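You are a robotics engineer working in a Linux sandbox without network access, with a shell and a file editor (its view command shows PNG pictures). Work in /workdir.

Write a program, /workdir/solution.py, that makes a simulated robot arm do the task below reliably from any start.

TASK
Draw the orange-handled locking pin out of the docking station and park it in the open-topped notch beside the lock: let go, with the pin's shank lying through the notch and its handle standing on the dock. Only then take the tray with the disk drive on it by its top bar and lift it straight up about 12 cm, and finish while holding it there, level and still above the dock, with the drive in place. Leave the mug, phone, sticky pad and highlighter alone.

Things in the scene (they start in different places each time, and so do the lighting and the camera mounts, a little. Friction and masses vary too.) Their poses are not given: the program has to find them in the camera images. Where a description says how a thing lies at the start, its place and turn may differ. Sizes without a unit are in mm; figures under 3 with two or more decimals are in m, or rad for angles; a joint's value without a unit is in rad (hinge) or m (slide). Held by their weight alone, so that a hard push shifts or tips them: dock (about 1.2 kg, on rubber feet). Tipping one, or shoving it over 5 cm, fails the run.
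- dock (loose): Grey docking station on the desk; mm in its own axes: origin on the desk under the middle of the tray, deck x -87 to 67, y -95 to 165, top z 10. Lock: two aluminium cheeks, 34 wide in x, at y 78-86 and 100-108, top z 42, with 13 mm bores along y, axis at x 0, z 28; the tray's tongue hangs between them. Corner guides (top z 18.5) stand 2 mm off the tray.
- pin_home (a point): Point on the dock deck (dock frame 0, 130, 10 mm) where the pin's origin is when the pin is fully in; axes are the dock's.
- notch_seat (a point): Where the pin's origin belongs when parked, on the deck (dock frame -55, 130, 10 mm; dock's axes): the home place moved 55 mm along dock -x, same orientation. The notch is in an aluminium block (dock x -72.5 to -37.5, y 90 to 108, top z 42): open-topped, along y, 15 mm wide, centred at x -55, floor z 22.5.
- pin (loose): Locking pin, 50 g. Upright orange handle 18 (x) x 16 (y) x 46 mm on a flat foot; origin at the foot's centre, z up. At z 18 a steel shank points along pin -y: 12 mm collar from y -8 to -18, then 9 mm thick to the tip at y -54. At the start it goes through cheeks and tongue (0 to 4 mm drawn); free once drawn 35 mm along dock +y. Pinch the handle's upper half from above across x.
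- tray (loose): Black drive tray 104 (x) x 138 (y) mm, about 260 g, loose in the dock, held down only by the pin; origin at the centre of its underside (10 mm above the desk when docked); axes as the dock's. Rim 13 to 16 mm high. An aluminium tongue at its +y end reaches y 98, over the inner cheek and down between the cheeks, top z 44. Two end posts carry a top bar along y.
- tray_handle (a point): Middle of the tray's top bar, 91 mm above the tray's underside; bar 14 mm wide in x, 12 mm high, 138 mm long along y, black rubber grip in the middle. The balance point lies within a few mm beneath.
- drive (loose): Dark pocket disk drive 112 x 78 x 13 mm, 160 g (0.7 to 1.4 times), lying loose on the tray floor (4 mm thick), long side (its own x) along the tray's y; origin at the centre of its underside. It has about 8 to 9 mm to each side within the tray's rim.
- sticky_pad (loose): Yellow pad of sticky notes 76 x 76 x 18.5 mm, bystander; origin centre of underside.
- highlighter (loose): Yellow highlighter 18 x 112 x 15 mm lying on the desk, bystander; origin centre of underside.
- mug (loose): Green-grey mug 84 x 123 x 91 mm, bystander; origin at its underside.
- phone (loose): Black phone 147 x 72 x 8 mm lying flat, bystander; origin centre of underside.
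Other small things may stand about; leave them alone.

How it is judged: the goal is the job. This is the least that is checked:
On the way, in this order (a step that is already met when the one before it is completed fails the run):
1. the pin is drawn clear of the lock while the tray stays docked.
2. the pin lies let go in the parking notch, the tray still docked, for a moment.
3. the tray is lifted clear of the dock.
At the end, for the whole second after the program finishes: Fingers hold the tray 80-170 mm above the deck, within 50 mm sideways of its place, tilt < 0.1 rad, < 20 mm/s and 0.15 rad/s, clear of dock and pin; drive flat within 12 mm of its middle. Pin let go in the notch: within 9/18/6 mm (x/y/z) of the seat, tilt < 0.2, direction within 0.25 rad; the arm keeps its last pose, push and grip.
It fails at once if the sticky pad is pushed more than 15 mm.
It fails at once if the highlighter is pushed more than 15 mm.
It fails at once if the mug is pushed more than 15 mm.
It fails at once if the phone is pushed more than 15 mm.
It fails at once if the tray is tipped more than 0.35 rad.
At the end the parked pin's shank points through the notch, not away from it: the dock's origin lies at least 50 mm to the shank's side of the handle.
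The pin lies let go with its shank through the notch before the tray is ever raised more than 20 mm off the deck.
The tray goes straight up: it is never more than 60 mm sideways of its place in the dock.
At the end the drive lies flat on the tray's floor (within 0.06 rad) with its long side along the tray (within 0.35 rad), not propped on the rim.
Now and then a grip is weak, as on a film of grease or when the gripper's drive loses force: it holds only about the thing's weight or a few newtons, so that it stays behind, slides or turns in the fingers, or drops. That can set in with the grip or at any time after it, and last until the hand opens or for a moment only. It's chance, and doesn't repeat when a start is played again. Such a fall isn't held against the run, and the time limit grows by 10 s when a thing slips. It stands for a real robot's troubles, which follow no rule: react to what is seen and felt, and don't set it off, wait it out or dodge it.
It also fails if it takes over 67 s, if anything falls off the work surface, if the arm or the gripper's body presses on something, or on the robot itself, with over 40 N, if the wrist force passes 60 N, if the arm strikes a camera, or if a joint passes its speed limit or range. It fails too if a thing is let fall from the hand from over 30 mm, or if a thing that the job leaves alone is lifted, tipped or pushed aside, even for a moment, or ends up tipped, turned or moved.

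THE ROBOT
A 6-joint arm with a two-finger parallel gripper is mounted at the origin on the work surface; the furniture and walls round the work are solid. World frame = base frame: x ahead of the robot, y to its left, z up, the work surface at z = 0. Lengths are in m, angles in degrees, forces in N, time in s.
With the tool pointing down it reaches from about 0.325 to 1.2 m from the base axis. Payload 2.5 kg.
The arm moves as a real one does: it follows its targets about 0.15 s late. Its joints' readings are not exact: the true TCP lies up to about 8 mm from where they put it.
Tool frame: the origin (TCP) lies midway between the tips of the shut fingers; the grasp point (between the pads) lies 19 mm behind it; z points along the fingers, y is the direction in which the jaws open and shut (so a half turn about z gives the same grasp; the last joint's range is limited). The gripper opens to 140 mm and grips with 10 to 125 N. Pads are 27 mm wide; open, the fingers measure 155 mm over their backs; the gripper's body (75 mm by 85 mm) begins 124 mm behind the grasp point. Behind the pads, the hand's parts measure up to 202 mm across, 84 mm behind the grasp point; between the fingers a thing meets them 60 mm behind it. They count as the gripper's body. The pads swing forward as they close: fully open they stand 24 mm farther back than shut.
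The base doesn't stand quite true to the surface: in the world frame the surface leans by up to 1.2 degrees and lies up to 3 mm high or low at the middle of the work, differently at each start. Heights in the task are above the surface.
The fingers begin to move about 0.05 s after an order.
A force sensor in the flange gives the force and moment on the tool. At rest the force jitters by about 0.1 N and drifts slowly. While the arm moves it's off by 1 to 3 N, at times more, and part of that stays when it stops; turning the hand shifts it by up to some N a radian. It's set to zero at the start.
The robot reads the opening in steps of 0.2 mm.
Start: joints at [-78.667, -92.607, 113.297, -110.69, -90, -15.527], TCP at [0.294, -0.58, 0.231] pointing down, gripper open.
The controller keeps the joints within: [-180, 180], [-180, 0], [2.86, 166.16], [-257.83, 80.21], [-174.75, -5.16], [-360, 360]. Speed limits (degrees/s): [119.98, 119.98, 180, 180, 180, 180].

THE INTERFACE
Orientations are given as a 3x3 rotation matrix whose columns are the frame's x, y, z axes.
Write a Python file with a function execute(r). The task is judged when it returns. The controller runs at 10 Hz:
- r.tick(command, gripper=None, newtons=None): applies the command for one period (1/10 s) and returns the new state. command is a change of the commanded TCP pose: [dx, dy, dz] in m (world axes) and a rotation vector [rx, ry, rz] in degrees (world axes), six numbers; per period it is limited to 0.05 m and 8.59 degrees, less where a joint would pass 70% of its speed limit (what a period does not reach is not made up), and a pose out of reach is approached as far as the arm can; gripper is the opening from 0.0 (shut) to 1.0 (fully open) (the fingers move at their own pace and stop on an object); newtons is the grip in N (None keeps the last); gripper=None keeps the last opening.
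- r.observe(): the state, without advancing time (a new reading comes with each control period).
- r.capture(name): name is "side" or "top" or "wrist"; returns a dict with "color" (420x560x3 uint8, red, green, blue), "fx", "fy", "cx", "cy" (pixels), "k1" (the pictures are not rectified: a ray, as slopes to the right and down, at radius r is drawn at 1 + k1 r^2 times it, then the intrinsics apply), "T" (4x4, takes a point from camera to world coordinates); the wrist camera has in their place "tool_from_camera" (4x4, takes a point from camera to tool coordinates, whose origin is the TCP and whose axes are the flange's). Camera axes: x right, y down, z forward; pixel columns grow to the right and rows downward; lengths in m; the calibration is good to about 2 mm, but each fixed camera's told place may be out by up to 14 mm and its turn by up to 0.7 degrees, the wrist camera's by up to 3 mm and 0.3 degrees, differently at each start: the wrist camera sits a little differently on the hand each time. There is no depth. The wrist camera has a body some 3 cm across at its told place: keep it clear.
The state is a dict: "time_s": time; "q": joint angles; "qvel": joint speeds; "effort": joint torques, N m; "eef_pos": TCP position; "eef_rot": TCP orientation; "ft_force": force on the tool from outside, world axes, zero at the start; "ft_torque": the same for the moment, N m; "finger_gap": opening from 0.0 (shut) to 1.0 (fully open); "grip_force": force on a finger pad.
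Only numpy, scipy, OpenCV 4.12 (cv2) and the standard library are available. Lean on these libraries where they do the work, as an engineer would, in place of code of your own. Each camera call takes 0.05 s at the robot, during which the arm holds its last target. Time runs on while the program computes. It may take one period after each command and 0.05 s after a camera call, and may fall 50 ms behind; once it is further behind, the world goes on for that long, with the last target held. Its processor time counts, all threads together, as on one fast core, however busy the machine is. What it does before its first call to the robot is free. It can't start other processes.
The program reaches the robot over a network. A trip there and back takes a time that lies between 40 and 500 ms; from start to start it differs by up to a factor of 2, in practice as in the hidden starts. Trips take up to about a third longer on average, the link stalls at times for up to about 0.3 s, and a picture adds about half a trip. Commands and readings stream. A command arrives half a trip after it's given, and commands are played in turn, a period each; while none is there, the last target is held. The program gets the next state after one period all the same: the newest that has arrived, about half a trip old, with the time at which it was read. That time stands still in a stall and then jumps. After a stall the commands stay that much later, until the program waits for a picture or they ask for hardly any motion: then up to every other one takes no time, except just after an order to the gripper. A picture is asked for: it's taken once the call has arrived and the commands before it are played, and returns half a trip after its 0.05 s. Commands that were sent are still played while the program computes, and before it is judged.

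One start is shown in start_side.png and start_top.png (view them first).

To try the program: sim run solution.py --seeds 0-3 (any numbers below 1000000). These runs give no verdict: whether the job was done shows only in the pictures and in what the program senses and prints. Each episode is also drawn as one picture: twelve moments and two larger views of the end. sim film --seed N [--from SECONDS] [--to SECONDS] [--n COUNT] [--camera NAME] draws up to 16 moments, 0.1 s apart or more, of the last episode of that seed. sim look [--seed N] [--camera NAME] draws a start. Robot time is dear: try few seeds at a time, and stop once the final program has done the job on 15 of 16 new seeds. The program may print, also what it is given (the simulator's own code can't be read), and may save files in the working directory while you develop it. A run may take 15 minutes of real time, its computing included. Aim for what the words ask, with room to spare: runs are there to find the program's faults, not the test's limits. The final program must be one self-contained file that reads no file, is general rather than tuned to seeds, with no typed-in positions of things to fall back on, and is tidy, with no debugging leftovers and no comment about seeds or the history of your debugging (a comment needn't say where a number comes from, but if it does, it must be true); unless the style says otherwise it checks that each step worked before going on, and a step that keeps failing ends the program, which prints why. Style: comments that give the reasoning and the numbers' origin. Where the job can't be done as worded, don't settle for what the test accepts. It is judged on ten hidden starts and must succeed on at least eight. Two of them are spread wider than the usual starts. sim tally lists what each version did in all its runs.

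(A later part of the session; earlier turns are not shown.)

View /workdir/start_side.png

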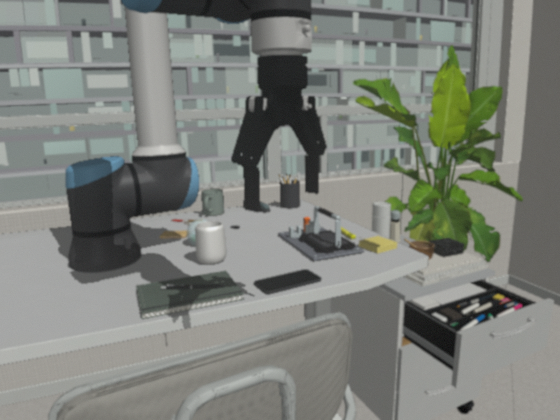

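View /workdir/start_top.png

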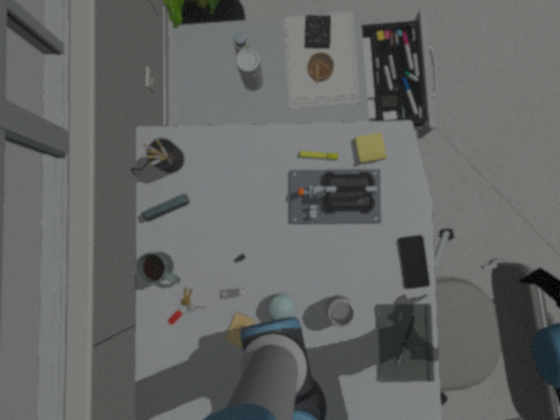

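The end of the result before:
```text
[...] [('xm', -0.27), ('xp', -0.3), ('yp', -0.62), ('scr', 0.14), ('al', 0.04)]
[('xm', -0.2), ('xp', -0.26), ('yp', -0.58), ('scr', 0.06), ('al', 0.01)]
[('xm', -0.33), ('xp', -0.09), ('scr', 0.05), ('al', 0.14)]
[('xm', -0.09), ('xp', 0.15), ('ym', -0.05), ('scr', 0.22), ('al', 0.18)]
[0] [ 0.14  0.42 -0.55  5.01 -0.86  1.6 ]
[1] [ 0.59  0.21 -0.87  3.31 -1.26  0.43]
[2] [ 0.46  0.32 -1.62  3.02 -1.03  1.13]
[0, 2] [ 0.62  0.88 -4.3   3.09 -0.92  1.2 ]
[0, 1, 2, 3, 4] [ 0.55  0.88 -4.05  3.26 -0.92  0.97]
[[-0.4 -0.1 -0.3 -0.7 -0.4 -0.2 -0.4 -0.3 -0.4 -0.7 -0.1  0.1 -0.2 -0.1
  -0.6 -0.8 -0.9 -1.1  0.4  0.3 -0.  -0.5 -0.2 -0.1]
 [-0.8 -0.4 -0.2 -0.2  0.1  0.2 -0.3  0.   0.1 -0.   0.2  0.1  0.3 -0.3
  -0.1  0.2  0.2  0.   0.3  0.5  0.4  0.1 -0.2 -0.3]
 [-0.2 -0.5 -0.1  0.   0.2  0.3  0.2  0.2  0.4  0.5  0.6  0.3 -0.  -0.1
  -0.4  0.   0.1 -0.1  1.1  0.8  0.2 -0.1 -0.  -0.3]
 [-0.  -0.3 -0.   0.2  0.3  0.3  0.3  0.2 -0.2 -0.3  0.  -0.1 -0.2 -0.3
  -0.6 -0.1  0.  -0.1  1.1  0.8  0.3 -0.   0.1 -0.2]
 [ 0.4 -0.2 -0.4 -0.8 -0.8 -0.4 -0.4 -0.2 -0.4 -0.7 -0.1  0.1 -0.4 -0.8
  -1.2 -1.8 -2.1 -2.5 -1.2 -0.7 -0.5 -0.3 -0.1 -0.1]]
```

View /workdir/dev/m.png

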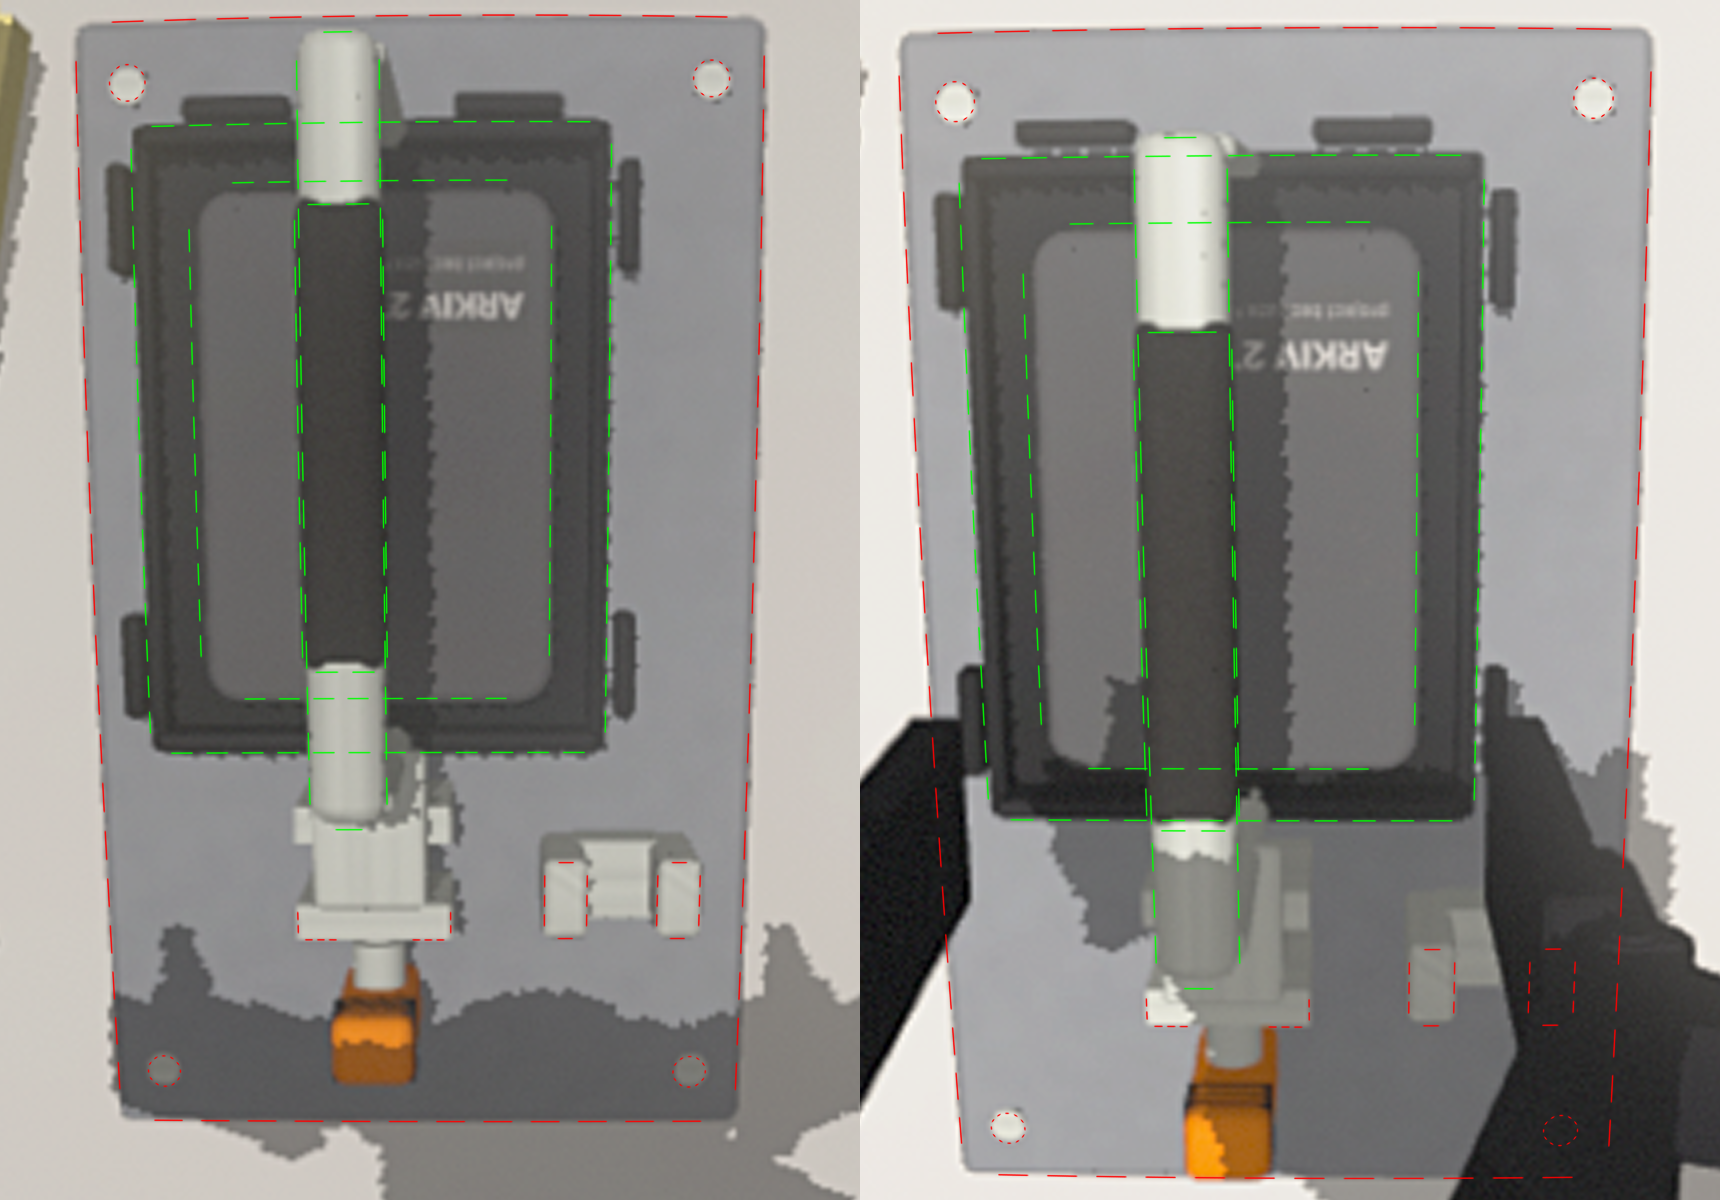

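```bash
cd /workdir; cat > dev/t2.py <<'E'
exec(open('dev/t1.py').read())
print('-----')
M=[match(v,DOCK,D,2) for v in V]
def f(x):
    out=[]
    for v,(P,uv,n,_) in zip(V,M):
        P=P.copy(); s=P[:,2]==10.7; dk=P[:,2]==8.5
        P[s&(P[:,0]<0),0]+=x[6];P[s&(P[:,0]>0),0]+=x[7];P[s&(P[:,1]<0),1]+=x[8];P[s&(P[:,1]>0),1]+=x[9];P[s,2]+=x[10]
        P[dk,2]+=x[11]
        w=v.w2c; v.w2c=pose(0,0,200)@pose(0,0,0,x[12],x[13],0)@pose(0,0,-200)@w
        out.append(((uv-v.project(apply(D@pose(*x[:6]),P)))*n).sum(1)-dk*x[14]); v.w2c=w
    return np.r_[np.concatenate(out),x[6:]*.2]
s=least_squares(f,np.zeros(15),loss='cauchy',f_scale=.3); print(s.x,np.median(abs(s.fun)),unpose(D@pose(*s.x[:6])))
E
python3 dev/t2.py | sed -n '/-----/,$p'
```

```text
-----
[ 0.15  1.2  -2.15  0.65 -0.08  0.04 -0.36  0.52  0.35 -0.32 -0.9  -0.92
  0.3   0.02 -0.8 ] 0.12858300280544932 [576.68  27.32   3.06   0.01   0.57  20.08]
```

```bash
cd /workdir; cat > solution.py <<'E'
"""Draw the locking pin, park it in the notch, then lift the drive tray and hold it.

The top camera gives the dock's rough place.  Everything finer comes from fitting
models of the parts to wrist pictures, after the wrist camera has been calibrated
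against the fingertips it sees.  Things are thus measured relative to the fingers,
and the errors of the joint readings and camera mounts drop out.

Any grip may slip, so each carry is checked by feel and by sight.  The answer to a
slip is always the same: let go as low as possible, look again and take a new grip.

Lengths are in mm, angles in degrees and forces in N; poses are 4x4 matrices.
Sizes are the task's own unless they are marked as measured in wrist pictures.
"""
import cv2
import numpy as np
from numpy.linalg import inv, norm
from scipy.optimize import least_squares
from scipy.spatial.transform import Rotation


class Failure(Exception):
    """The job cannot go on."""


class Setback(Exception):
    """This attempt went wrong, but another may work."""


# ---------------------------------------------------------------- geometry

def pose(x=0.0, y=0.0, z=0.0, rx=0.0, ry=0.0, rz=0.0):
    """The pose with this position and rotation vector."""
    T = np.eye(4)
    T[:3, :3] = cv2.Rodrigues(np.radians([rx, ry, rz]))[0]
    T[:3, 3] = x, y, z
    return T


def offset(frame, T):
    """Position and rotation vector of T as seen from frame."""
    rel = inv(frame) @ T
    return np.r_[rel[:3, 3], Rotation.from_matrix(rel[:3, :3]).as_rotvec(degrees=True)]


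def tilt(frame, T):
    """The angle between two poses' z axes."""
    return np.degrees(np.arccos(np.clip(frame[:3, 2] @ T[:3, 2], -1, 1)))


def apply(T, points):
    return np.asarray(points, float) @ T[:3, :3].T + T[:3, 3]


def from_metres(rotation, position):
    T = np.eye(4)
    T[:3, :3], T[:3, 3] = rotation, 1000 * np.asarray(position)
    return T


# ---------------------------------------------------------------- models
# An edge model has one row per short piece of edge: its middle, half its length as
# a vector, and whether the side to its left (seen from above) is LIGHT or DARK.
# Outlines run anticlockwise, so that left is inside.
LIGHT, DARK = 1, -1


def line(a, b, z, shade, step=8):
    a, b = np.r_[a, z].astype(float), np.r_[b, z].astype(float)
    n = max(1, round(norm(b - a) / step))
    return np.array([np.r_[a + (b - a) * (i + 0.5) / n, (b - a) / (2 * n), shade]
                     for i in range(n)])


def sides(x, y0, y1, z, shade, step=8):
    """The two long edges of a strip that reaches from -x to x."""
    return np.vstack([line((x, y0), (x, y1), z, shade, step),
                      line((-x, y1), (-x, y0), z, shade, step)])


def rectangle(x0, x1, y0, y1, z, shade, corner, step=8):
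    """A rectangle without its rounded corners."""
    return np.vstack([line((x0 + corner, y0), (x1 - corner, y0), z, shade, step),
                      line((x1, y0 + corner), (x1, y1 - corner), z, shade, step),
                      line((x1 - corner, y1), (x0 + corner, y1), z, shade, step),
                      line((x0, y1 - corner), (x0, y0 + corner), z, shade, step)])


def disc(x, y, z, radius, shade):
    rim = [(x + radius * np.cos(a), y + radius * np.sin(a))
           for a in np.linspace(0, 2 * np.pi, 13)]
    return np.vstack([line(a, b, z, shade) for a, b in zip(rim, rim[1:])])


DOCK_EDGES = np.vstack([
    # The deck's edge is rounded, so its outline lies a little under its top.
    rectangle(-87, 67, -95, 165, 8.5, DARK, corner=6, step=12),
    # Screw heads (measured): they still show when deck and desk are the same grey.
    *[disc(x, y, 10.5, 4.1, LIGHT) for x in (-75, 55) for y in (-80, 150)],
    # The outer cheek's top, without the stretch above the light shank.
    sides(17, 101, 107, 42, LIGHT, 3),
    line((16, 108), (8, 108), 42, LIGHT, 3), line((-8, 108), (-16, 108), 42, LIGHT, 3),
    # The tops of the notch's walls, less 0.3 for their rounded edges.
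    rectangle(-72.2, -62.8, 90.3, 107.7, 42, LIGHT, corner=2, step=5),
    rectangle(-47.2, -37.8, 90.3, 107.7, 42, LIGHT, corner=2, step=5)])

TRAY_EDGES = np.vstack([
    # The rim, where the corner guides, the bar and the tongue leave it clear.
    sides(52, -38, 38, 12, DARK),
    line((-50, -69), (-16, -69), 13, DARK), line((16, -69), (50, -69), 13, DARK),
    line((50, 69), (16, 69), 13, DARK), line((-16, 69), (-50, 69), 13, DARK),
    # The bar's bare ends, and the ends of its rubber grip (measured: 80 long).
    sides(7, -64, -42, 92, LIGHT, 4), sides(7, 42, 54, 92, LIGHT, 4),
    line((-5, -40), (5, -40), 97, DARK, 2), line((5, 40), (-5, 40), 97, DARK, 2)])

DRIVE_EDGES = rectangle(-38, 38, -55, 55, 16.5, LIGHT, corner=8)  # its top, in tray axes

# The ends of the fully open pads, in tool axes: 140 apart, 27 wide, 24 behind the TCP.
# The camera sees them from -z, which swaps left and right: hence LIGHT for black pads.
FINGERTIP_EDGES = np.vstack([
    line((12, -70), (-11, -70), -24, LIGHT, 3), line((-11, 70), (12, 70), -24, LIGHT, 3),
    line((13.5, -75), (13.5, -71), -24, LIGHT, 1), line((13.5, 71), (13.5, 75), -24, LIGHT, 1)])

SHANK_EDGES = np.vstack([sides(4.5, -50, -20, 18, LIGHT, 4), sides(6, -17, -11, 18, LIGHT, 3)])

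# The pin's 18 x 16 x 46 handle as points on its rounded corners (measured: radius 2).
HANDLE_POINTS = np.array([[7 * sx + 2 * np.cos(a), 6 * sy + 2 * np.sin(a), z]
                          for sx in (-1, 1) for sy in (-1, 1) for z in (1, 45)
                          for a in np.arctan2(sy, sx) + np.radians([-45, 0, 45])])
HANDLE_MIDDLE = (0, 0, 23)
# A convex outline is described by how far it reaches in each of these picture directions.
COMPASS = np.array([[np.cos(a), np.sin(a)] for a in np.radians(np.arange(0, 360, 15))])

# Places in the dock's axes.
TRAY_HOME = pose(0, 0, 10)
PIN_HOME = pose(0, 130, 10)
PIN_SEAT = pose(-55, 130, 10)
DRAW = 41    # the pin is free at 35; at 41 its foot would still land on the deck
LIFT = 120

# The hand in a thing's axes: pointing down, jaws across x, and the camera on the -y
# side, from where it sees the shank, the lock and the notch past the fingers.
DOWN = np.array([[0, -1, 0, 0], [-1, 0, 0, 0], [0, 0, -1, 0], [0, 0, 0, 1.0]])
PIN_GRIP = pose(z=24) @ DOWN     # the pads cover the handle's upper half
TRAY_GRIP = pose(z=67) @ DOWN    # the bar is 24 up the pads, so it can slide before it drops
FULL_GAP = 140
OVER_BAR = 135                   # fingertip height that clears the docked tray's bar (107)
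ATTEMPTS = 4                     # about as many as the time limit has room for


# ---------------------------------------------------------------- seeing

class View:
    """A picture with its camera's pose; for a wrist picture also the hand's."""

    def __init__(self, shot, camera, tool=None, gap=None):
        self.shot, self.camera, self.tool = shot, camera, tool
        self.grey = cv2.cvtColor(shot["color"], cv2.COLOR_RGB2GRAY).astype(np.float32)
        self.K = np.array([[shot["fx"], 0, shot["cx"]], [0, shot["fy"], shot["cy"]], [0, 0, 1]])
        self.from_world = inv(camera)
        self.tips = None
        if tool is not None:
            back = 24 * (gap / FULL_GAP) ** 2.5    # the pads' swing (power measured)
            self.tips = self.project(apply(tool, [[13.5, -gap / 2, -back], [13.5, gap / 2, -back]]))

    def project(self, points):
        p = apply(self.from_world, points)
        slopes = p[..., :2] / p[..., 2:]
        # Capped, or the lens model would fold far-off points back into the picture.
        r2 = np.minimum((slopes ** 2).sum(-1, keepdims=True), 1.5)
        return slopes * (1 + self.shot["k1"] * r2) * self.K.diagonal()[:2] + self.K[:2, 2]

    def at_height(self, pixel, z):
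        """The point at height z that shows at this pixel."""
        lens = np.array([self.shot["k1"], 0, 0, 0])
        slopes = cv2.undistortPoints(np.float64([[pixel]]), self.K, lens)[0, 0]
        origin, ray = self.camera[:3, 3], self.camera[:3, :3] @ np.r_[slopes, 1]
        return origin + ray * (z - origin[2]) / ray[2]

    def sample(self, pixels):
        grid = pixels.reshape(-1, pixels.shape[-2], 2).astype(np.float32)
        grey = cv2.remap(self.grey, grid, None, cv2.INTER_CUBIC, borderMode=cv2.BORDER_REPLICATE)
        return grey.reshape(pixels.shape[:-1])

    def sees(self, pixels):
        """Which pixels are in the picture and either above or between the fingers."""
        (u, v), (height, width) = pixels.T, self.grey.shape
        clear = (u > 3) & (u < width - 4) & (v > 3) & (v < height - 4)
        if self.tips is not None:
            left, right = self.tips
            clear &= (v < left[1] - 4) | ((u > left[0] + 6) & (u < right[0] - 6))
        return clear

    def trace(self, edges, T):
        """The visible pieces of an edge model at T: rows, pixels, half lengths, normals.

        The normals point to the side that should be the lighter one.
        """
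        middle = self.project(apply(T, edges[:, :3]))
        half = self.project(apply(T, edges[:, :3] + edges[:, 3:6])) - middle
        normal = half[:, ::-1] * [1, -1] * edges[:, 6:] / norm(half, axis=1, keepdims=True)
        seen = self.sees(middle)
        return edges[seen], middle[seen], half[seen], normal[seen]

    def orange_patches(self, join, least):
        """The pixels of each orange patch; hue and saturation hold up in shadow."""
        hsv = cv2.cvtColor(self.shot["color"], cv2.COLOR_RGB2HSV)
        mask = cv2.inRange(hsv, (4, 115, 40), (21, 255, 255))
        count, labels = cv2.connectedComponents(cv2.dilate(mask, np.ones((join, join), np.uint8)))
        v, u = np.nonzero(mask)
        pixels, labels = np.c_[u, v], labels[v, u]
        patches = [pixels[labels == i] for i in range(1, count)]
        return [patch for patch in patches if len(patch) >= least]


def match_edges(view, edges, T, reach):
    """For each piece, the best edge of the right shade within `reach` pixels across it.

    Returns the model points, pixels and normals of the pieces that found one, and
    the number of pieces that were in view.
    """
    edges, middle, half, normal = view.trace(edges, T)
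    if not len(edges):
        return edges[:, :3], middle, normal, 0
    across = np.arange(-reach - 1, reach + 1.01, 0.5)
    along = np.linspace(-0.8, 0.8, 5)    # averaging along a piece blurs ragged shadow edges
    profile = view.sample(middle[:, None, None] + half[:, None, None] * along[:, None, None]
                          + normal[:, None, None] * across[:, None]).mean(1)
    rise = profile[:, 2:] - profile[:, :-2]
    before, here, after, across = rise[:, :-2], rise[:, 1:-1], rise[:, 2:], across[2:-2]
    # Contrast is taken relative to brightness, so that shade does not weaken an edge.
    contrast = np.where((here >= before) & (here > after), here / (profile[:, 2:-2] + 15), 0)
    merit = np.sqrt(np.maximum(contrast, 0)) * (1 - 0.4 * (across / reach) ** 2)
    best = np.arange(len(edges)), merit.argmax(1)
    bend = np.minimum(before[best] - 2 * here[best] + after[best], -1e-6)
    shift = across[best[1]] + 0.25 * (before[best] - after[best]) / bend    # parabola's peak
    found = contrast[best] > 0.035
    return edges[found, :3], (middle + normal * shift[:, None])[found], normal[found], len(edges)


def fit_edges(edges, views, guess, spread, reaches=(5, 3, 2)):
    """Refine a pose, which is trusted to within `spread` along and about its own axes.

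    Returns the pose and the share of the visible edges that it meets within a pixel.
    """
    spread, x = np.array(spread, float), np.zeros(6)

    def misses(x, matches):
        T = guess @ pose(*x)
        return np.concatenate([((view.project(apply(T, points)) - pixels) * normal).sum(1)
                               for view, (points, pixels, normal, _) in zip(views, matches)])

    def cost(x, matches, scale):
        # A Cauchy loss, on the edges only: false matches fade, the trust in the guess does not.
        e = misses(x, matches) / scale
        return np.r_[np.sign(e) * np.sqrt(np.log1p(e * e)), x / spread]

    for reach in reaches:
        matches = [match_edges(view, edges, guess @ pose(*x), reach) for view in views]
        x = least_squares(cost, x, args=(matches, reach / 5), method="lm", x_scale=spread,
                          xtol=1e-4, ftol=1e-4).x
    visible = max(1, sum(m[3] for m in matches))
    return guess @ pose(*x), (abs(misses(x, matches)) < 1).sum() / visible


def search_edges(edges, view, guesses, span):
    """Slide each guess up to `span` pixels each way; return the pose with the best edges."""
    soft = np.log(cv2.GaussianBlur(view.grey, (0, 0), 1.5) + 15)
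    gx, gy = (np.pad(cv2.Sobel(soft, -1, *order, scale=1 / 8), span) for order in ((1, 0), (0, 1)))
    size = np.hypot(gx, gy) + 0.02    # any clear edge counts the same, however strong
    gx, gy, width = gx / size, gy / size, 2 * span + 1
    best_score, best = -np.inf, guesses[0]
    for T in guesses:
        _, middle, _, normal = view.trace(edges, T)
        votes = np.zeros((width, width), np.float32)
        for (u, v), (nx, ny) in zip(np.rint(middle).astype(int), normal.astype(np.float32)):
            window = np.s_[v:v + width, u:u + width]
            votes += nx * gx[window] + ny * gy[window]
        _, score, _, where = cv2.minMaxLoc(votes)
        if score > best_score:
            centre = apply(T, edges[:, :3].mean(0))
            moved = view.at_height(view.project(centre) + where - span, centre[2])
            best_score, best = score, pose(*(moved - centre)) @ T
    return best


def spot_dock(view):
    """The dock's rough pose in the top picture, or None.

    It is the orange patch that has, in some direction, the black tray on a lighter deck.
    """
    x, y = (g.ravel() for g in np.meshgrid(np.arange(-82, 63, 8.0), np.arange(-90, 161, 8.0)))
    x, y = x[abs(x) > 14], y[abs(x) > 14]    # the light bar and lock are left out
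    points = np.c_[x, y - PIN_HOME[1, 3], np.zeros_like(x)]
    pattern = np.where((abs(x) < 52) & (abs(y) < 69), 0.0, 1.0)
    pattern = (pattern - pattern.mean()) / pattern.std()
    turns = np.arange(-180, 180, 2.0)
    turned = np.array([apply(pose(rz=turn), points) for turn in turns])
    best_score, best = 0.5, None    # the dock correlates at about 0.8 in top pictures
    for patch in view.orange_patches(join=1, least=8):
        if len(patch) > 250:        # the handle covers some 50 pixels
            continue
        px, py, _ = view.at_height(patch.mean(0), 50)
        grey = view.sample(view.project(turned + [px, py, 20]))
        scores = (grey * pattern).mean(1) / (grey.std(1) + 2)
        if scores.max() > best_score:
            best_score = scores.max()
            best = pose(px, py, rz=turns[scores.argmax()]) @ pose(y=-PIN_HOME[1, 3])
    return best


def handle_outline(view, pin):
    """The outline of the orange patch that is nearest to the handle of a pin at this pose."""
    patches = view.orange_patches(join=7, least=200)    # joined over the handle's dark ribs
    if not patches:
        raise Setback("the pin's handle is not in sight")
    expected = view.project(apply(pin, HANDLE_MIDDLE))
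    patch = min(patches, key=lambda p: norm(p.mean(0) - expected))
    return (patch @ COMPASS.T).max(0) + 0.3    # the outline lies just outside the pixel centres


def fit_pin(views, outlines, guess, spread):
    """Fit the handle to its outlines.  Returns the pose and the mean miss in pixels."""
    spread = np.array(spread, float)

    def cost(x):
        points = apply(guess @ pose(*x), HANDLE_POINTS)
        return np.concatenate([(view.project(points) @ COMPASS.T).max(0) - outline
                               for view, outline in zip(views, outlines)] + [x / spread])

    result = least_squares(cost, np.zeros(6), loss="soft_l1", x_scale=spread, ftol=1e-3)
    return guess @ pose(*result.x), abs(result.fun[:-6]).mean()


def shank_share(view, pin):
    """The share of the shank's edges that show where this pose puts them."""
    points, _, _, visible = match_edges(view, SHANK_EDGES, pin, 3)
    return len(points) / max(1, visible)


# ---------------------------------------------------------------- moving

class Arm:
    """The robot, commanded by absolute poses in mm."""

    def __init__(self, r):
        self.r, self.state = r, r.observe()
        self.target = self.tool
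        self.mount_fix = np.eye(4)    # corrects the wrist camera's told place

    @property
    def tool(self):
        return from_metres(self.state["eef_rot"], self.state["eef_pos"])

    @property
    def gap(self):
        return max(0.0, self.state["finger_gap"]) * FULL_GAP

    @property
    def force(self):
        return np.array(self.state["ft_force"])

    def tick(self, target, gap=None, newtons=None):
        shift = (target[:3, 3] - self.target[:3, 3]) / 1000
        turn = Rotation.from_matrix(target[:3, :3] @ self.target[:3, :3].T).as_rotvec(degrees=True)
        opening = None if gap is None else gap / FULL_GAP
        self.state = self.r.tick(np.r_[shift, turn], gripper=opening, newtons=newtons)
        self.target = target

    def hold(self, ticks, watch=None):
        for _ in range(ticks):
            self.tick(self.target)
            if watch:
                watch()

    def move(self, goal, speed, gap=None, watch=None):
        """Go straight to goal, easing in and out; `watch` may break off by raising.

        The top speeds (`speed` in mm/s, 60 degrees/s) are chosen well under those at
        which the controller trims commands, so that they add up to the goal.
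        """
        start, change = self.target, offset(self.target, goal)
        seconds = 1.5 * max(norm(change[:3]) / speed, norm(change[3:]) / 60)
        ticks = max(2, int(np.ceil(10 * seconds)))
        for u in np.arange(1, ticks + 1) / ticks:
            self.tick(start @ pose(*(change * u * u * (3 - 2 * u))), gap)
            gap = None
            if watch:
                watch()

    def settle(self):
        """Wait until the arm, which lags, is reported at its target."""
        for _ in range(12):
            self.hold(1)
            error = offset(self.target, self.tool)
            if norm(error[:3]) < 0.25 and norm(error[3:]) < 0.1:
                return
        # It will not get there: it is held back, or a command was trimmed after all.
        if norm(error[:3]) > 3 or norm(error[3:]) > 1:
            self.target = self.tool

    def set_fingers(self, gap, newtons=None):
        """Order an opening and wait until the fingers have reached it or stopped on a thing."""
        self.tick(self.target, gap, newtons)
        for _ in range(20):
            last_gap, last_time = self.gap, self.state["time_s"]
            self.hold(1)
            stopped = self.state["time_s"] > last_time and abs(self.gap - last_gap) < 0.3
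            gripping = self.gap > gap and self.state["grip_force"] > 0.5
            if abs(self.gap - gap) < 1 or (stopped and gripping):
                return

    def force_guard(self, limit):
        """A watch that breaks off a move when the force has changed by `limit` from now."""
        rest = self.force

        def watch():
            if norm(self.force - rest) > limit:
                raise Setback("the hand met a force of %.0f N" % norm(self.force - rest))
        return watch

    def wrist_view(self, shot):
        told = np.asarray(shot["tool_from_camera"])
        camera = self.tool @ self.mount_fix @ from_metres(told[:3, :3], told[:3, 3])
        return View(shot, camera, self.tool, self.gap)

    def look(self):
        """A wrist picture, taken at rest so that the hand's pose belongs to it."""
        self.settle()
        shot = self.r.capture("wrist")
        self.state = self.r.observe()
        return self.wrist_view(shot)

    def look_from_top(self):
        shot = self.r.capture("top")
        told = np.asarray(shot["T"])
        return View(shot, from_metres(told[:3, :3], told[:3, 3]))


# ---------------------------------------------------------------- the job

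class Job:
    def __init__(self, r):
        self.arm = Arm(r)
        self.dock = None    # world poses, as last seen or carried
        self.pin = None

    def say(self, text):
        print("%5.1f s: %s" % (self.arm.state["time_s"], text))

    def over_dock(self, x, y, z):
        return self.dock @ pose(x, y, z) @ DOWN

    def rise_to(self, z):
        """Go straight up until the fingertips are z above the desk."""
        climb = z - offset(self.dock, self.arm.target)[2]
        if climb > 1:
            self.arm.move(pose(*(climb * self.dock[:3, 2])) @ self.arm.target, 200)

    def look(self):
        """Take a wrist picture and follow the dock in it, in case it has been nudged."""
        view = self.arm.look()
        spread = (3, 3, 0.05, 0.01, 0.01, 1)    # it can only slide on the desk
        dock, share = fit_edges(DOCK_EDGES, [view], self.dock, spread)
        if share < 0.65:
            guesses = [self.dock @ pose(rz=turn) for turn in range(-8, 9, 2)]
            dock = search_edges(DOCK_EDGES, view, guesses, 35)
            dock, share = fit_edges(DOCK_EDGES, [view], dock, spread)
        if share >= 0.65:
            self.dock = dock
        return view

    # -- finding the dock

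    def find_dock(self):
        """Calibrate the wrist camera and measure the dock.  Returns the view used."""
        arm = self.arm
        # Each new try stands elsewhere, for other shadows and another backdrop to the fingers.
        for x, y in ((0, 45), (25, 60), (-25, 35)):
            self.dock = spot_dock(arm.look_from_top())
            if self.dock is None:
                continue
            arm.move(self.over_dock(x, y, 195), 400)    # the whole deck just fits the picture
            view = arm.look()
            hand, share = fit_edges(FINGERTIP_EDGES, [view], view.tool,
                                    (3, 3, 3, 0.01, 0.01, 0.3), reaches=(12, 4, 2))
            if share < 0.7:
                continue
            arm.mount_fix = inv(hand) @ view.tool @ arm.mount_fix
            view = arm.wrist_view(view.shot)
            # 55 pixels are 50 mm here; the top camera and the arm may be out by 40 together.
            guesses = [self.dock @ pose(rz=turn) for turn in np.arange(-7.5, 7.6, 1.5)]
            dock = search_edges(DOCK_EDGES, view, guesses, 55)
            self.dock, share = fit_edges(DOCK_EDGES, [view], dock, (10, 10, 6, 1, 1, 3))
            if share > 0.55:
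                return view
        raise Failure("the dock or the fingertips could not be made out in the pictures")

    # -- the pin

    def hover_over(self, place):
        """Stand with the fingertips 30 above an upright handle, where the camera sees it well."""
        x, y = offset(self.dock, place)[:2]
        beside_bar = y > 110 or abs(x) > 70
        if not beside_bar:
            self.rise_to(OVER_BAR)
        self.arm.move(self.over_dock(x, y + 3, 86 if beside_bar else OVER_BAR), 200, gap=48)

    def pin_in(self, place, view):
        """Whether the view shows the pin resting with its shank through the lock or the notch."""
        # The pin is nose-heavy, and leans some 2 degrees onto its shank in either place.
        guess = self.dock @ place @ pose(y=1, rx=2)
        pin, miss = fit_pin([view], [handle_outline(view, guess)], guess, (2, 5, 0.3, 0.7, 0.3, 2))
        x, y, _, _, _, turn = offset(self.dock @ place, pin)
        there = miss < 1 and abs(x) < 5 and abs(y) < 8 and abs(turn) < 9 and tilt(self.dock, pin) < 6
        if there:
            self.pin = pin
        return there

    def find_loose_pin(self):
        """Measure the pin after a slip, from two sides, since it may lean or stand off the deck."""
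        x, y = offset(self.dock, self.pin)[:2]
        self.rise_to(OVER_BAR)
        views = []
        for side in (-60, 60):
            self.arm.move(self.over_dock(x + side, y + 5, OVER_BAR), 300, gap=FULL_GAP)
            views.append(self.look())
        outlines = [handle_outline(view, self.pin) for view in views]
        spread = (30, 30, 10, 30, 30, 30)
        pin, miss = fit_pin(views, outlines, self.pin, spread)
        # The handle looks much the same after each quarter turn; the shank tells them apart.
        fits = [fit_pin(views, outlines, pin @ pose(rz=turn), spread) for turn in (0, 90, 180, 270)]
        pin, miss = min(fits, key=lambda f: f[1] - np.mean([shank_share(v, f[0]) for v in views]))
        if miss > 1.5:
            raise Setback("the pin's pose could not be made out")
        if tilt(self.dock, pin) > 45:
            raise Failure("the pin has fallen over, and its handle cannot be pinched from above")
        self.pin = pin

    def carry_pin(self):
        """Take the pin where it is, draw it if it is in the lock, and let go of it in the notch."""
        arm = self.arm
        x, y = offset(self.dock, self.pin)[:2]
        tip = apply(inv(self.dock) @ self.pin, (0, -54, 18))
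        grip = self.pin @ PIN_GRIP
        arm.move(grip @ pose(z=-35), 200, gap=44)
        arm.move(grip, 80, watch=arm.force_guard(10))
        arm.settle()
        arm.set_fingers(0, newtons=30)    # ample for 50 g, and it yields before the wrist's limit
        if abs(arm.gap - 18) > 3:
            raise Setback("the fingers shut to %.0f mm, not on the 18 mm handle" % arm.gap)
        # The camera rides with the hand, so a firmly held pin keeps its outline.
        outline = handle_outline(self.look(), self.pin)

        def bring(place, speed):
            try:
                # 12 N is well over the sensor's error in motion, and under the dock's weight.
                arm.move(self.dock @ place @ PIN_GRIP, speed, watch=arm.force_guard(12))
            finally:
                self.pin = arm.target @ inv(PIN_GRIP)

        def check_held():
            view = self.look()
            # 2.5 pixels are under 1.5 mm; the notch leaves the shank 3 mm a side.
            if arm.gap < 14 or np.sort(abs(handle_outline(view, self.pin) - outline))[-4] > 2.5:
                raise Setback("the pin slipped in the fingers")

        if tip[1] < 112 and abs(tip[0]) < 8 and tip[2] > 20:
            # In the lock: level it, just off the deck, so that the shank runs free in the bores.
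            bring(pose(0, y, 10.6), 20)
            bring(PIN_HOME @ pose(0, DRAW, 0.6), 50)
        else:
            # Loose: back it away from the lock and the notch block before turning it straight.
            bring(pose(0, max(0, 118 - tip[1]), 3) @ inv(self.dock) @ self.pin, 50)
            bring(pose(x, max(y, 130 + DRAW), 16), 50)
        check_held()
        # The notch is open at its ends too, so the shortest way is sideways and then in
        # along it, with the foot 4 above the deck.
        bring(PIN_SEAT @ pose(0, DRAW, 4), 80)
        check_held()
        bring(PIN_SEAT @ pose(0, DRAW - 4, 4), 40)
        bring(PIN_SEAT @ pose(0, 0.5, 4), 50)
        check_held()
        bring(PIN_SEAT @ pose(0, 0.5, 0.5), 15)
        arm.settle()

    def release_pin(self):
        self.arm.set_fingers(44)
        self.arm.move(self.arm.target @ pose(z=-35), 120)

    def park_pin(self, overview):
        self.pin = self.dock @ PIN_HOME
        self.hover_over(self.pin)
        view = self.arm.look()
        # Two viewpoints together fix the dock's height and lean better than one.
        self.dock, _ = fit_edges(DOCK_EDGES, [overview, view], self.dock, (5, 5, 5, 1, 1, 2))
        for attempt in range(ATTEMPTS):
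            try:
                if attempt or not self.pin_in(PIN_HOME, view):
                    self.find_loose_pin()
                try:
                    self.carry_pin()
                finally:
                    self.release_pin()
                self.hover_over(self.pin)
                if self.pin_in(PIN_SEAT, self.look()):
                    self.say("the pin is parked")
                    return
                raise Setback("the pin does not lie right in the notch")
            except Setback as setback:
                self.say(setback)
        raise Failure("the pin could not be parked in %d attempts" % ATTEMPTS)

    # -- the tray

    def find_tray(self):
        """Measure the tray from above the dock; after a drop it may sit askew on the guides."""
        self.rise_to(OVER_BAR)
        self.arm.move(self.over_dock(0, 35, 150), 250, gap=100)
        view = self.look()
        home = self.dock @ TRAY_HOME
        tray, share = fit_edges(TRAY_EDGES, [view], home, (2, 2, 0.1, 0.05, 0.05, 1))
        if share < 0.8:
            guesses = [home @ pose(0, 0, 4, rx, ry, rz)
                       for rx in (-6, 0, 6, 12) for ry in (-5, 0, 5) for rz in range(-12, 13, 4)]
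            guess = search_edges(TRAY_EDGES, view, guesses, 35)
            askew = fit_edges(TRAY_EDGES, [view], guess, (5, 5, 5, 5, 5, 5), reaches=(7, 5, 3, 2))
            tray, share = max((tray, share), askew, key=lambda fit: fit[1])
        if share < 0.5:
            raise Setback("the tray could not be made out")
        return tray

    def held_tray(self):
        """The tray's pose, seen while it is held; raises if it is not where it was gripped."""
        view = self.arm.look()
        gripped = view.tool @ inv(TRAY_GRIP)
        # Between flat pads it can only slide, or swing about the bar.
        bar = pose(z=91)
        edges = TRAY_EDGES - np.r_[bar[:3, 3], np.zeros(4)]
        seen, share = fit_edges(edges, [view], gripped @ bar, (1, 4, 6, 4, 1, 1), reaches=(7, 4, 2))
        moved = offset(gripped @ bar, seen)
        if share < 0.5 or norm(moved[:3]) > 5 or norm(moved[3:]) > 3:
            raise Setback("the tray slipped in the fingers")
        return seen @ inv(bar), view

    def raise_tray(self, tray):
        """Grip the tray's bar and lift it; on a slip, put it back down and raise Setback."""
        arm = self.arm
        grip = tray @ TRAY_GRIP
        arm.move(grip @ pose(z=-45), 200, gap=50)
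        arm.move(grip, 100, watch=arm.force_guard(10))
        arm.settle()
        arm.set_fingers(0, newtons=80)    # firm, as only friction keeps the tray from swinging
        bar_gap = arm.gap
        if abs(bar_gap - 14) > 4:
            raise Setback("the fingers shut to %.0f mm, not on the 14 mm bar" % bar_gap)
        snagged = arm.force_guard(14)     # tray and drive weigh 5 N at most, the dock 12 more

        def watch():
            snagged()
            if arm.gap < bar_gap - 2 or arm.state["grip_force"] < 20:
                raise Setback("the grip on the tray gave way")

        try:
            # First 8 mm, at which the guides would still catch it, to see that it comes along.
            arm.move(pose(*(8 * self.dock[:3, 2])) @ grip, 30, watch=watch)
            self.held_tray()
            x, y, _, _, _, turn = offset(self.dock, tray)
            arm.move(self.dock @ TRAY_HOME @ pose(x, y, LIFT, rz=turn) @ TRAY_GRIP, 110, watch=watch)
            self.held_tray()
            arm.hold(3, watch)
            return self.held_tray()
        except Setback:
            if arm.gap > bar_gap - 4:
                self.put_tray_back(grip)
            raise

    def put_tray_back(self, grip):
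        """Lower a slipping tray until it is back in its place or is felt to touch."""
        try:
            self.arm.move(grip, 150, watch=self.arm.force_guard(8))
        except Setback:
            self.arm.move(self.arm.tool, 150)    # take back the commands it has not yet followed

    def lift_tray(self):
        for _ in range(ATTEMPTS):
            try:
                tray, view = self.raise_tray(self.find_tray())
            except Setback as setback:
                self.say(setback)
                self.arm.set_fingers(50)
                continue
            drive, share = fit_edges(DRIVE_EDGES, [view], tray, (6, 6, 0.1, 0.1, 0.1, 4), (14, 6, 3))
            self.say("holding the tray %.0f mm above the deck, %.1f degrees from level"
                     % (offset(self.dock @ TRAY_HOME, tray)[2], tilt(self.dock, tray)))
            return
        raise Failure("the tray could not be lifted in %d attempts" % ATTEMPTS)


def execute(r):
    cv2.setNumThreads(1)    # every thread's time counts against the clock
    job = Job(r)
    try:
        job.park_pin(job.find_dock())
        job.lift_tray()
    except Failure as failure:
        job.say("stopped: %s" % failure)
E
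cat > dev/wrap.py <<'E'

# ---- dev harness
import pickle as _pk, time as _tm, traceback as _tb, os as _os
np.set_printoptions(precision=2,suppress=True,linewidth=160)
_execute=execute; _J=[None]; _FITS=[]
_ji=Job.__init__
def _ji2(s,r): _ji(s,r); _J[0]=s
Job.__init__=_ji2
_fe=fit_edges
def fit_edges(e,v,g,s,reaches=(5,3,2)):
    T,q=_fe(e,v,g,s,reaches); j=_J[0]
    nm={len(DOCK_EDGES):'dock',len(TRAY_EDGES):'tray',len(FINGERTIP_EDGES):'fing',len(DRIVE_EDGES):'drive'}.get(len(e))
    _L.append('%.1f %s d%s q%.2f in dock %s'%(j.arm.state['time_s'],nm,offset(g,T),q,offset(np.eye(4) if nm=='dock' else j.dock,T))); return T,q
_fp=fit_pin
def fit_pin(*a):
    T,q=_fp(*a); j=_J[0]; _L.append('%.1f pin %s miss %.2f'%(j.arm.state['time_s'],offset(j.dock,T),q)); return T,q
_ho=handle_outline; _last=[0]
def handle_outline(v,p):
    o=_ho(v,p); d=np.sort(abs(o-_last[0])); _last[0]=o
    if _J[0].arm.gap<25: _L.append('%.1f outline change %.1f %.1f'%(_J[0].arm.state['time_s'],d[-4],d[-1]))
    return o
_L=[]
class _R:
    def __init__(s,r): s.r=r; s.ticks=[]; s.pics=[]; s.ev=[]
    def observe(s): o=s.r.observe(); s.ev.append(('o',o)); return o
    def tick(s,c,gripper=None,newtons=None):
        c,gripper,newtons=_fault(s,c,gripper,newtons)
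        o=s.r.tick(c,gripper=gripper,newtons=newtons); s.ticks.append((c,gripper,newtons,o)); s.ev.append(('t',o)); return o
    def capture(s,n):
        c=s.r.capture(n); j=_J[0]; s.pics.append((n,c,s.r.observe(),j.dock,j.arm.mount_fix)); s.ev.append(('c',c)); return c
def _fault(s,c,g,n): return c,g,n
def execute(r):
    del _L[:]; R=_R(r)
    try: _execute(R)
    except Exception: print(_tb.format_exc())
    finally:
        k='%06d'%(int(R.pics[0][1]['color'].astype(int).sum())%1000000); print('KEY',k)
        _pk.dump(dict(ticks=R.ticks,pics=R.pics,log=_L,ev=R.ev),open('/workdir/dev/runs/k%s.pkl'%k,'wb'))
E
mkdir -p dev/runs; cat > dev/go.py <<'E'
import sys,subprocess,re,os
src=open('solution.py').read()+open('dev/wrap.py').read()+(open(sys.argv[2]).read() if len(sys.argv)>2 else '')
open('dev/try.py','w').write(src)
o=subprocess.run(['sim','run','dev/try.py','--seeds',sys.argv[1]],capture_output=True,text=True); o=o.stdout+o.stderr
open('dev/history.txt','a').write(' '.join(sys.argv)+'\n'+o)
for l in o.splitlines():
    m=re.match(r'seed (\d+):',l)
    if m: seed=m[1]
    m=re.search(r'KEY (\d+)',l)
    if m: os.rename(f'dev/runs/k{m[1]}.pkl',f'dev/runs/s{seed}.pkl')
    else: print(l)
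E
cat > dev/show.py <<'E'
import sys,pickle,numpy as np,cv2
d=pickle.load(open(f'dev/runs/s{sys.argv[1]}.pkl','rb'))
print('\n'.join(d['log']))
if len(sys.argv)>2:
    for c,g,n,s in d['ticks']:
        if float(sys.argv[2])<=s['time_s']<=float(sys.argv[3]): print('%.2f'%s['time_s'],(s['eef_pos']*1e3).round(1),s['ft_force'].round(1),'%.1f %.1f'%(s['finger_gap']*140,s['grip_force']),'' if g is None else 'G%.2f'%g)
I=[]
for n,c,s,*_ in d['pics']:
    im=c['color'][...,::-1].copy()[:,60:460].copy(); cv2.putText(im,'%.1f'%s['time_s'],(5,20),0,.7,(0,0,255),2); I.append(im)
while len(I)%5: I.append(I[0]*0)
cv2.imwrite('dev/m.png',np.vstack([np.hstack(I[i:i+5]) for i in range(0,len(I),5)]))
E
python3 dev/go.py 0-1; python3 dev/show.py 0 5 30
```

View /workdir/dev/m.png

```text
seed 0: ran (4.85 s, 0.05 s of it while the program computed)
  peaks (forces smoothed over 0.04 s; joint_speed as a share of its limit): {'wrist_N': 0.93, 'joint_speed': 0.39}
  printed:
      3.2 s: stopped: the dock or the fingertips could not be made out in the pictures
seed 1: ran (4.98 s, 0.1 s of it while the program computed)
  peaks (forces smoothed over 0.04 s; joint_speed as a share of its limit): {'wrist_N': 0.88, 'joint_speed': 0.38}
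  printed:
      3.4 s: stopped: the dock or the fingertips could not be made out in the pictures
seed 0 drawn, picture: /workdir/pics/film_6_0.png
seed 1 drawn, picture: /workdir/pics/film_6_1.png
2 run
3.2 fing d[ 0.  0.  0. -0. -0.  0.] q0.00 in dock [   0.07   44.93  195.02  127.28 -127.28    0.  ]
```

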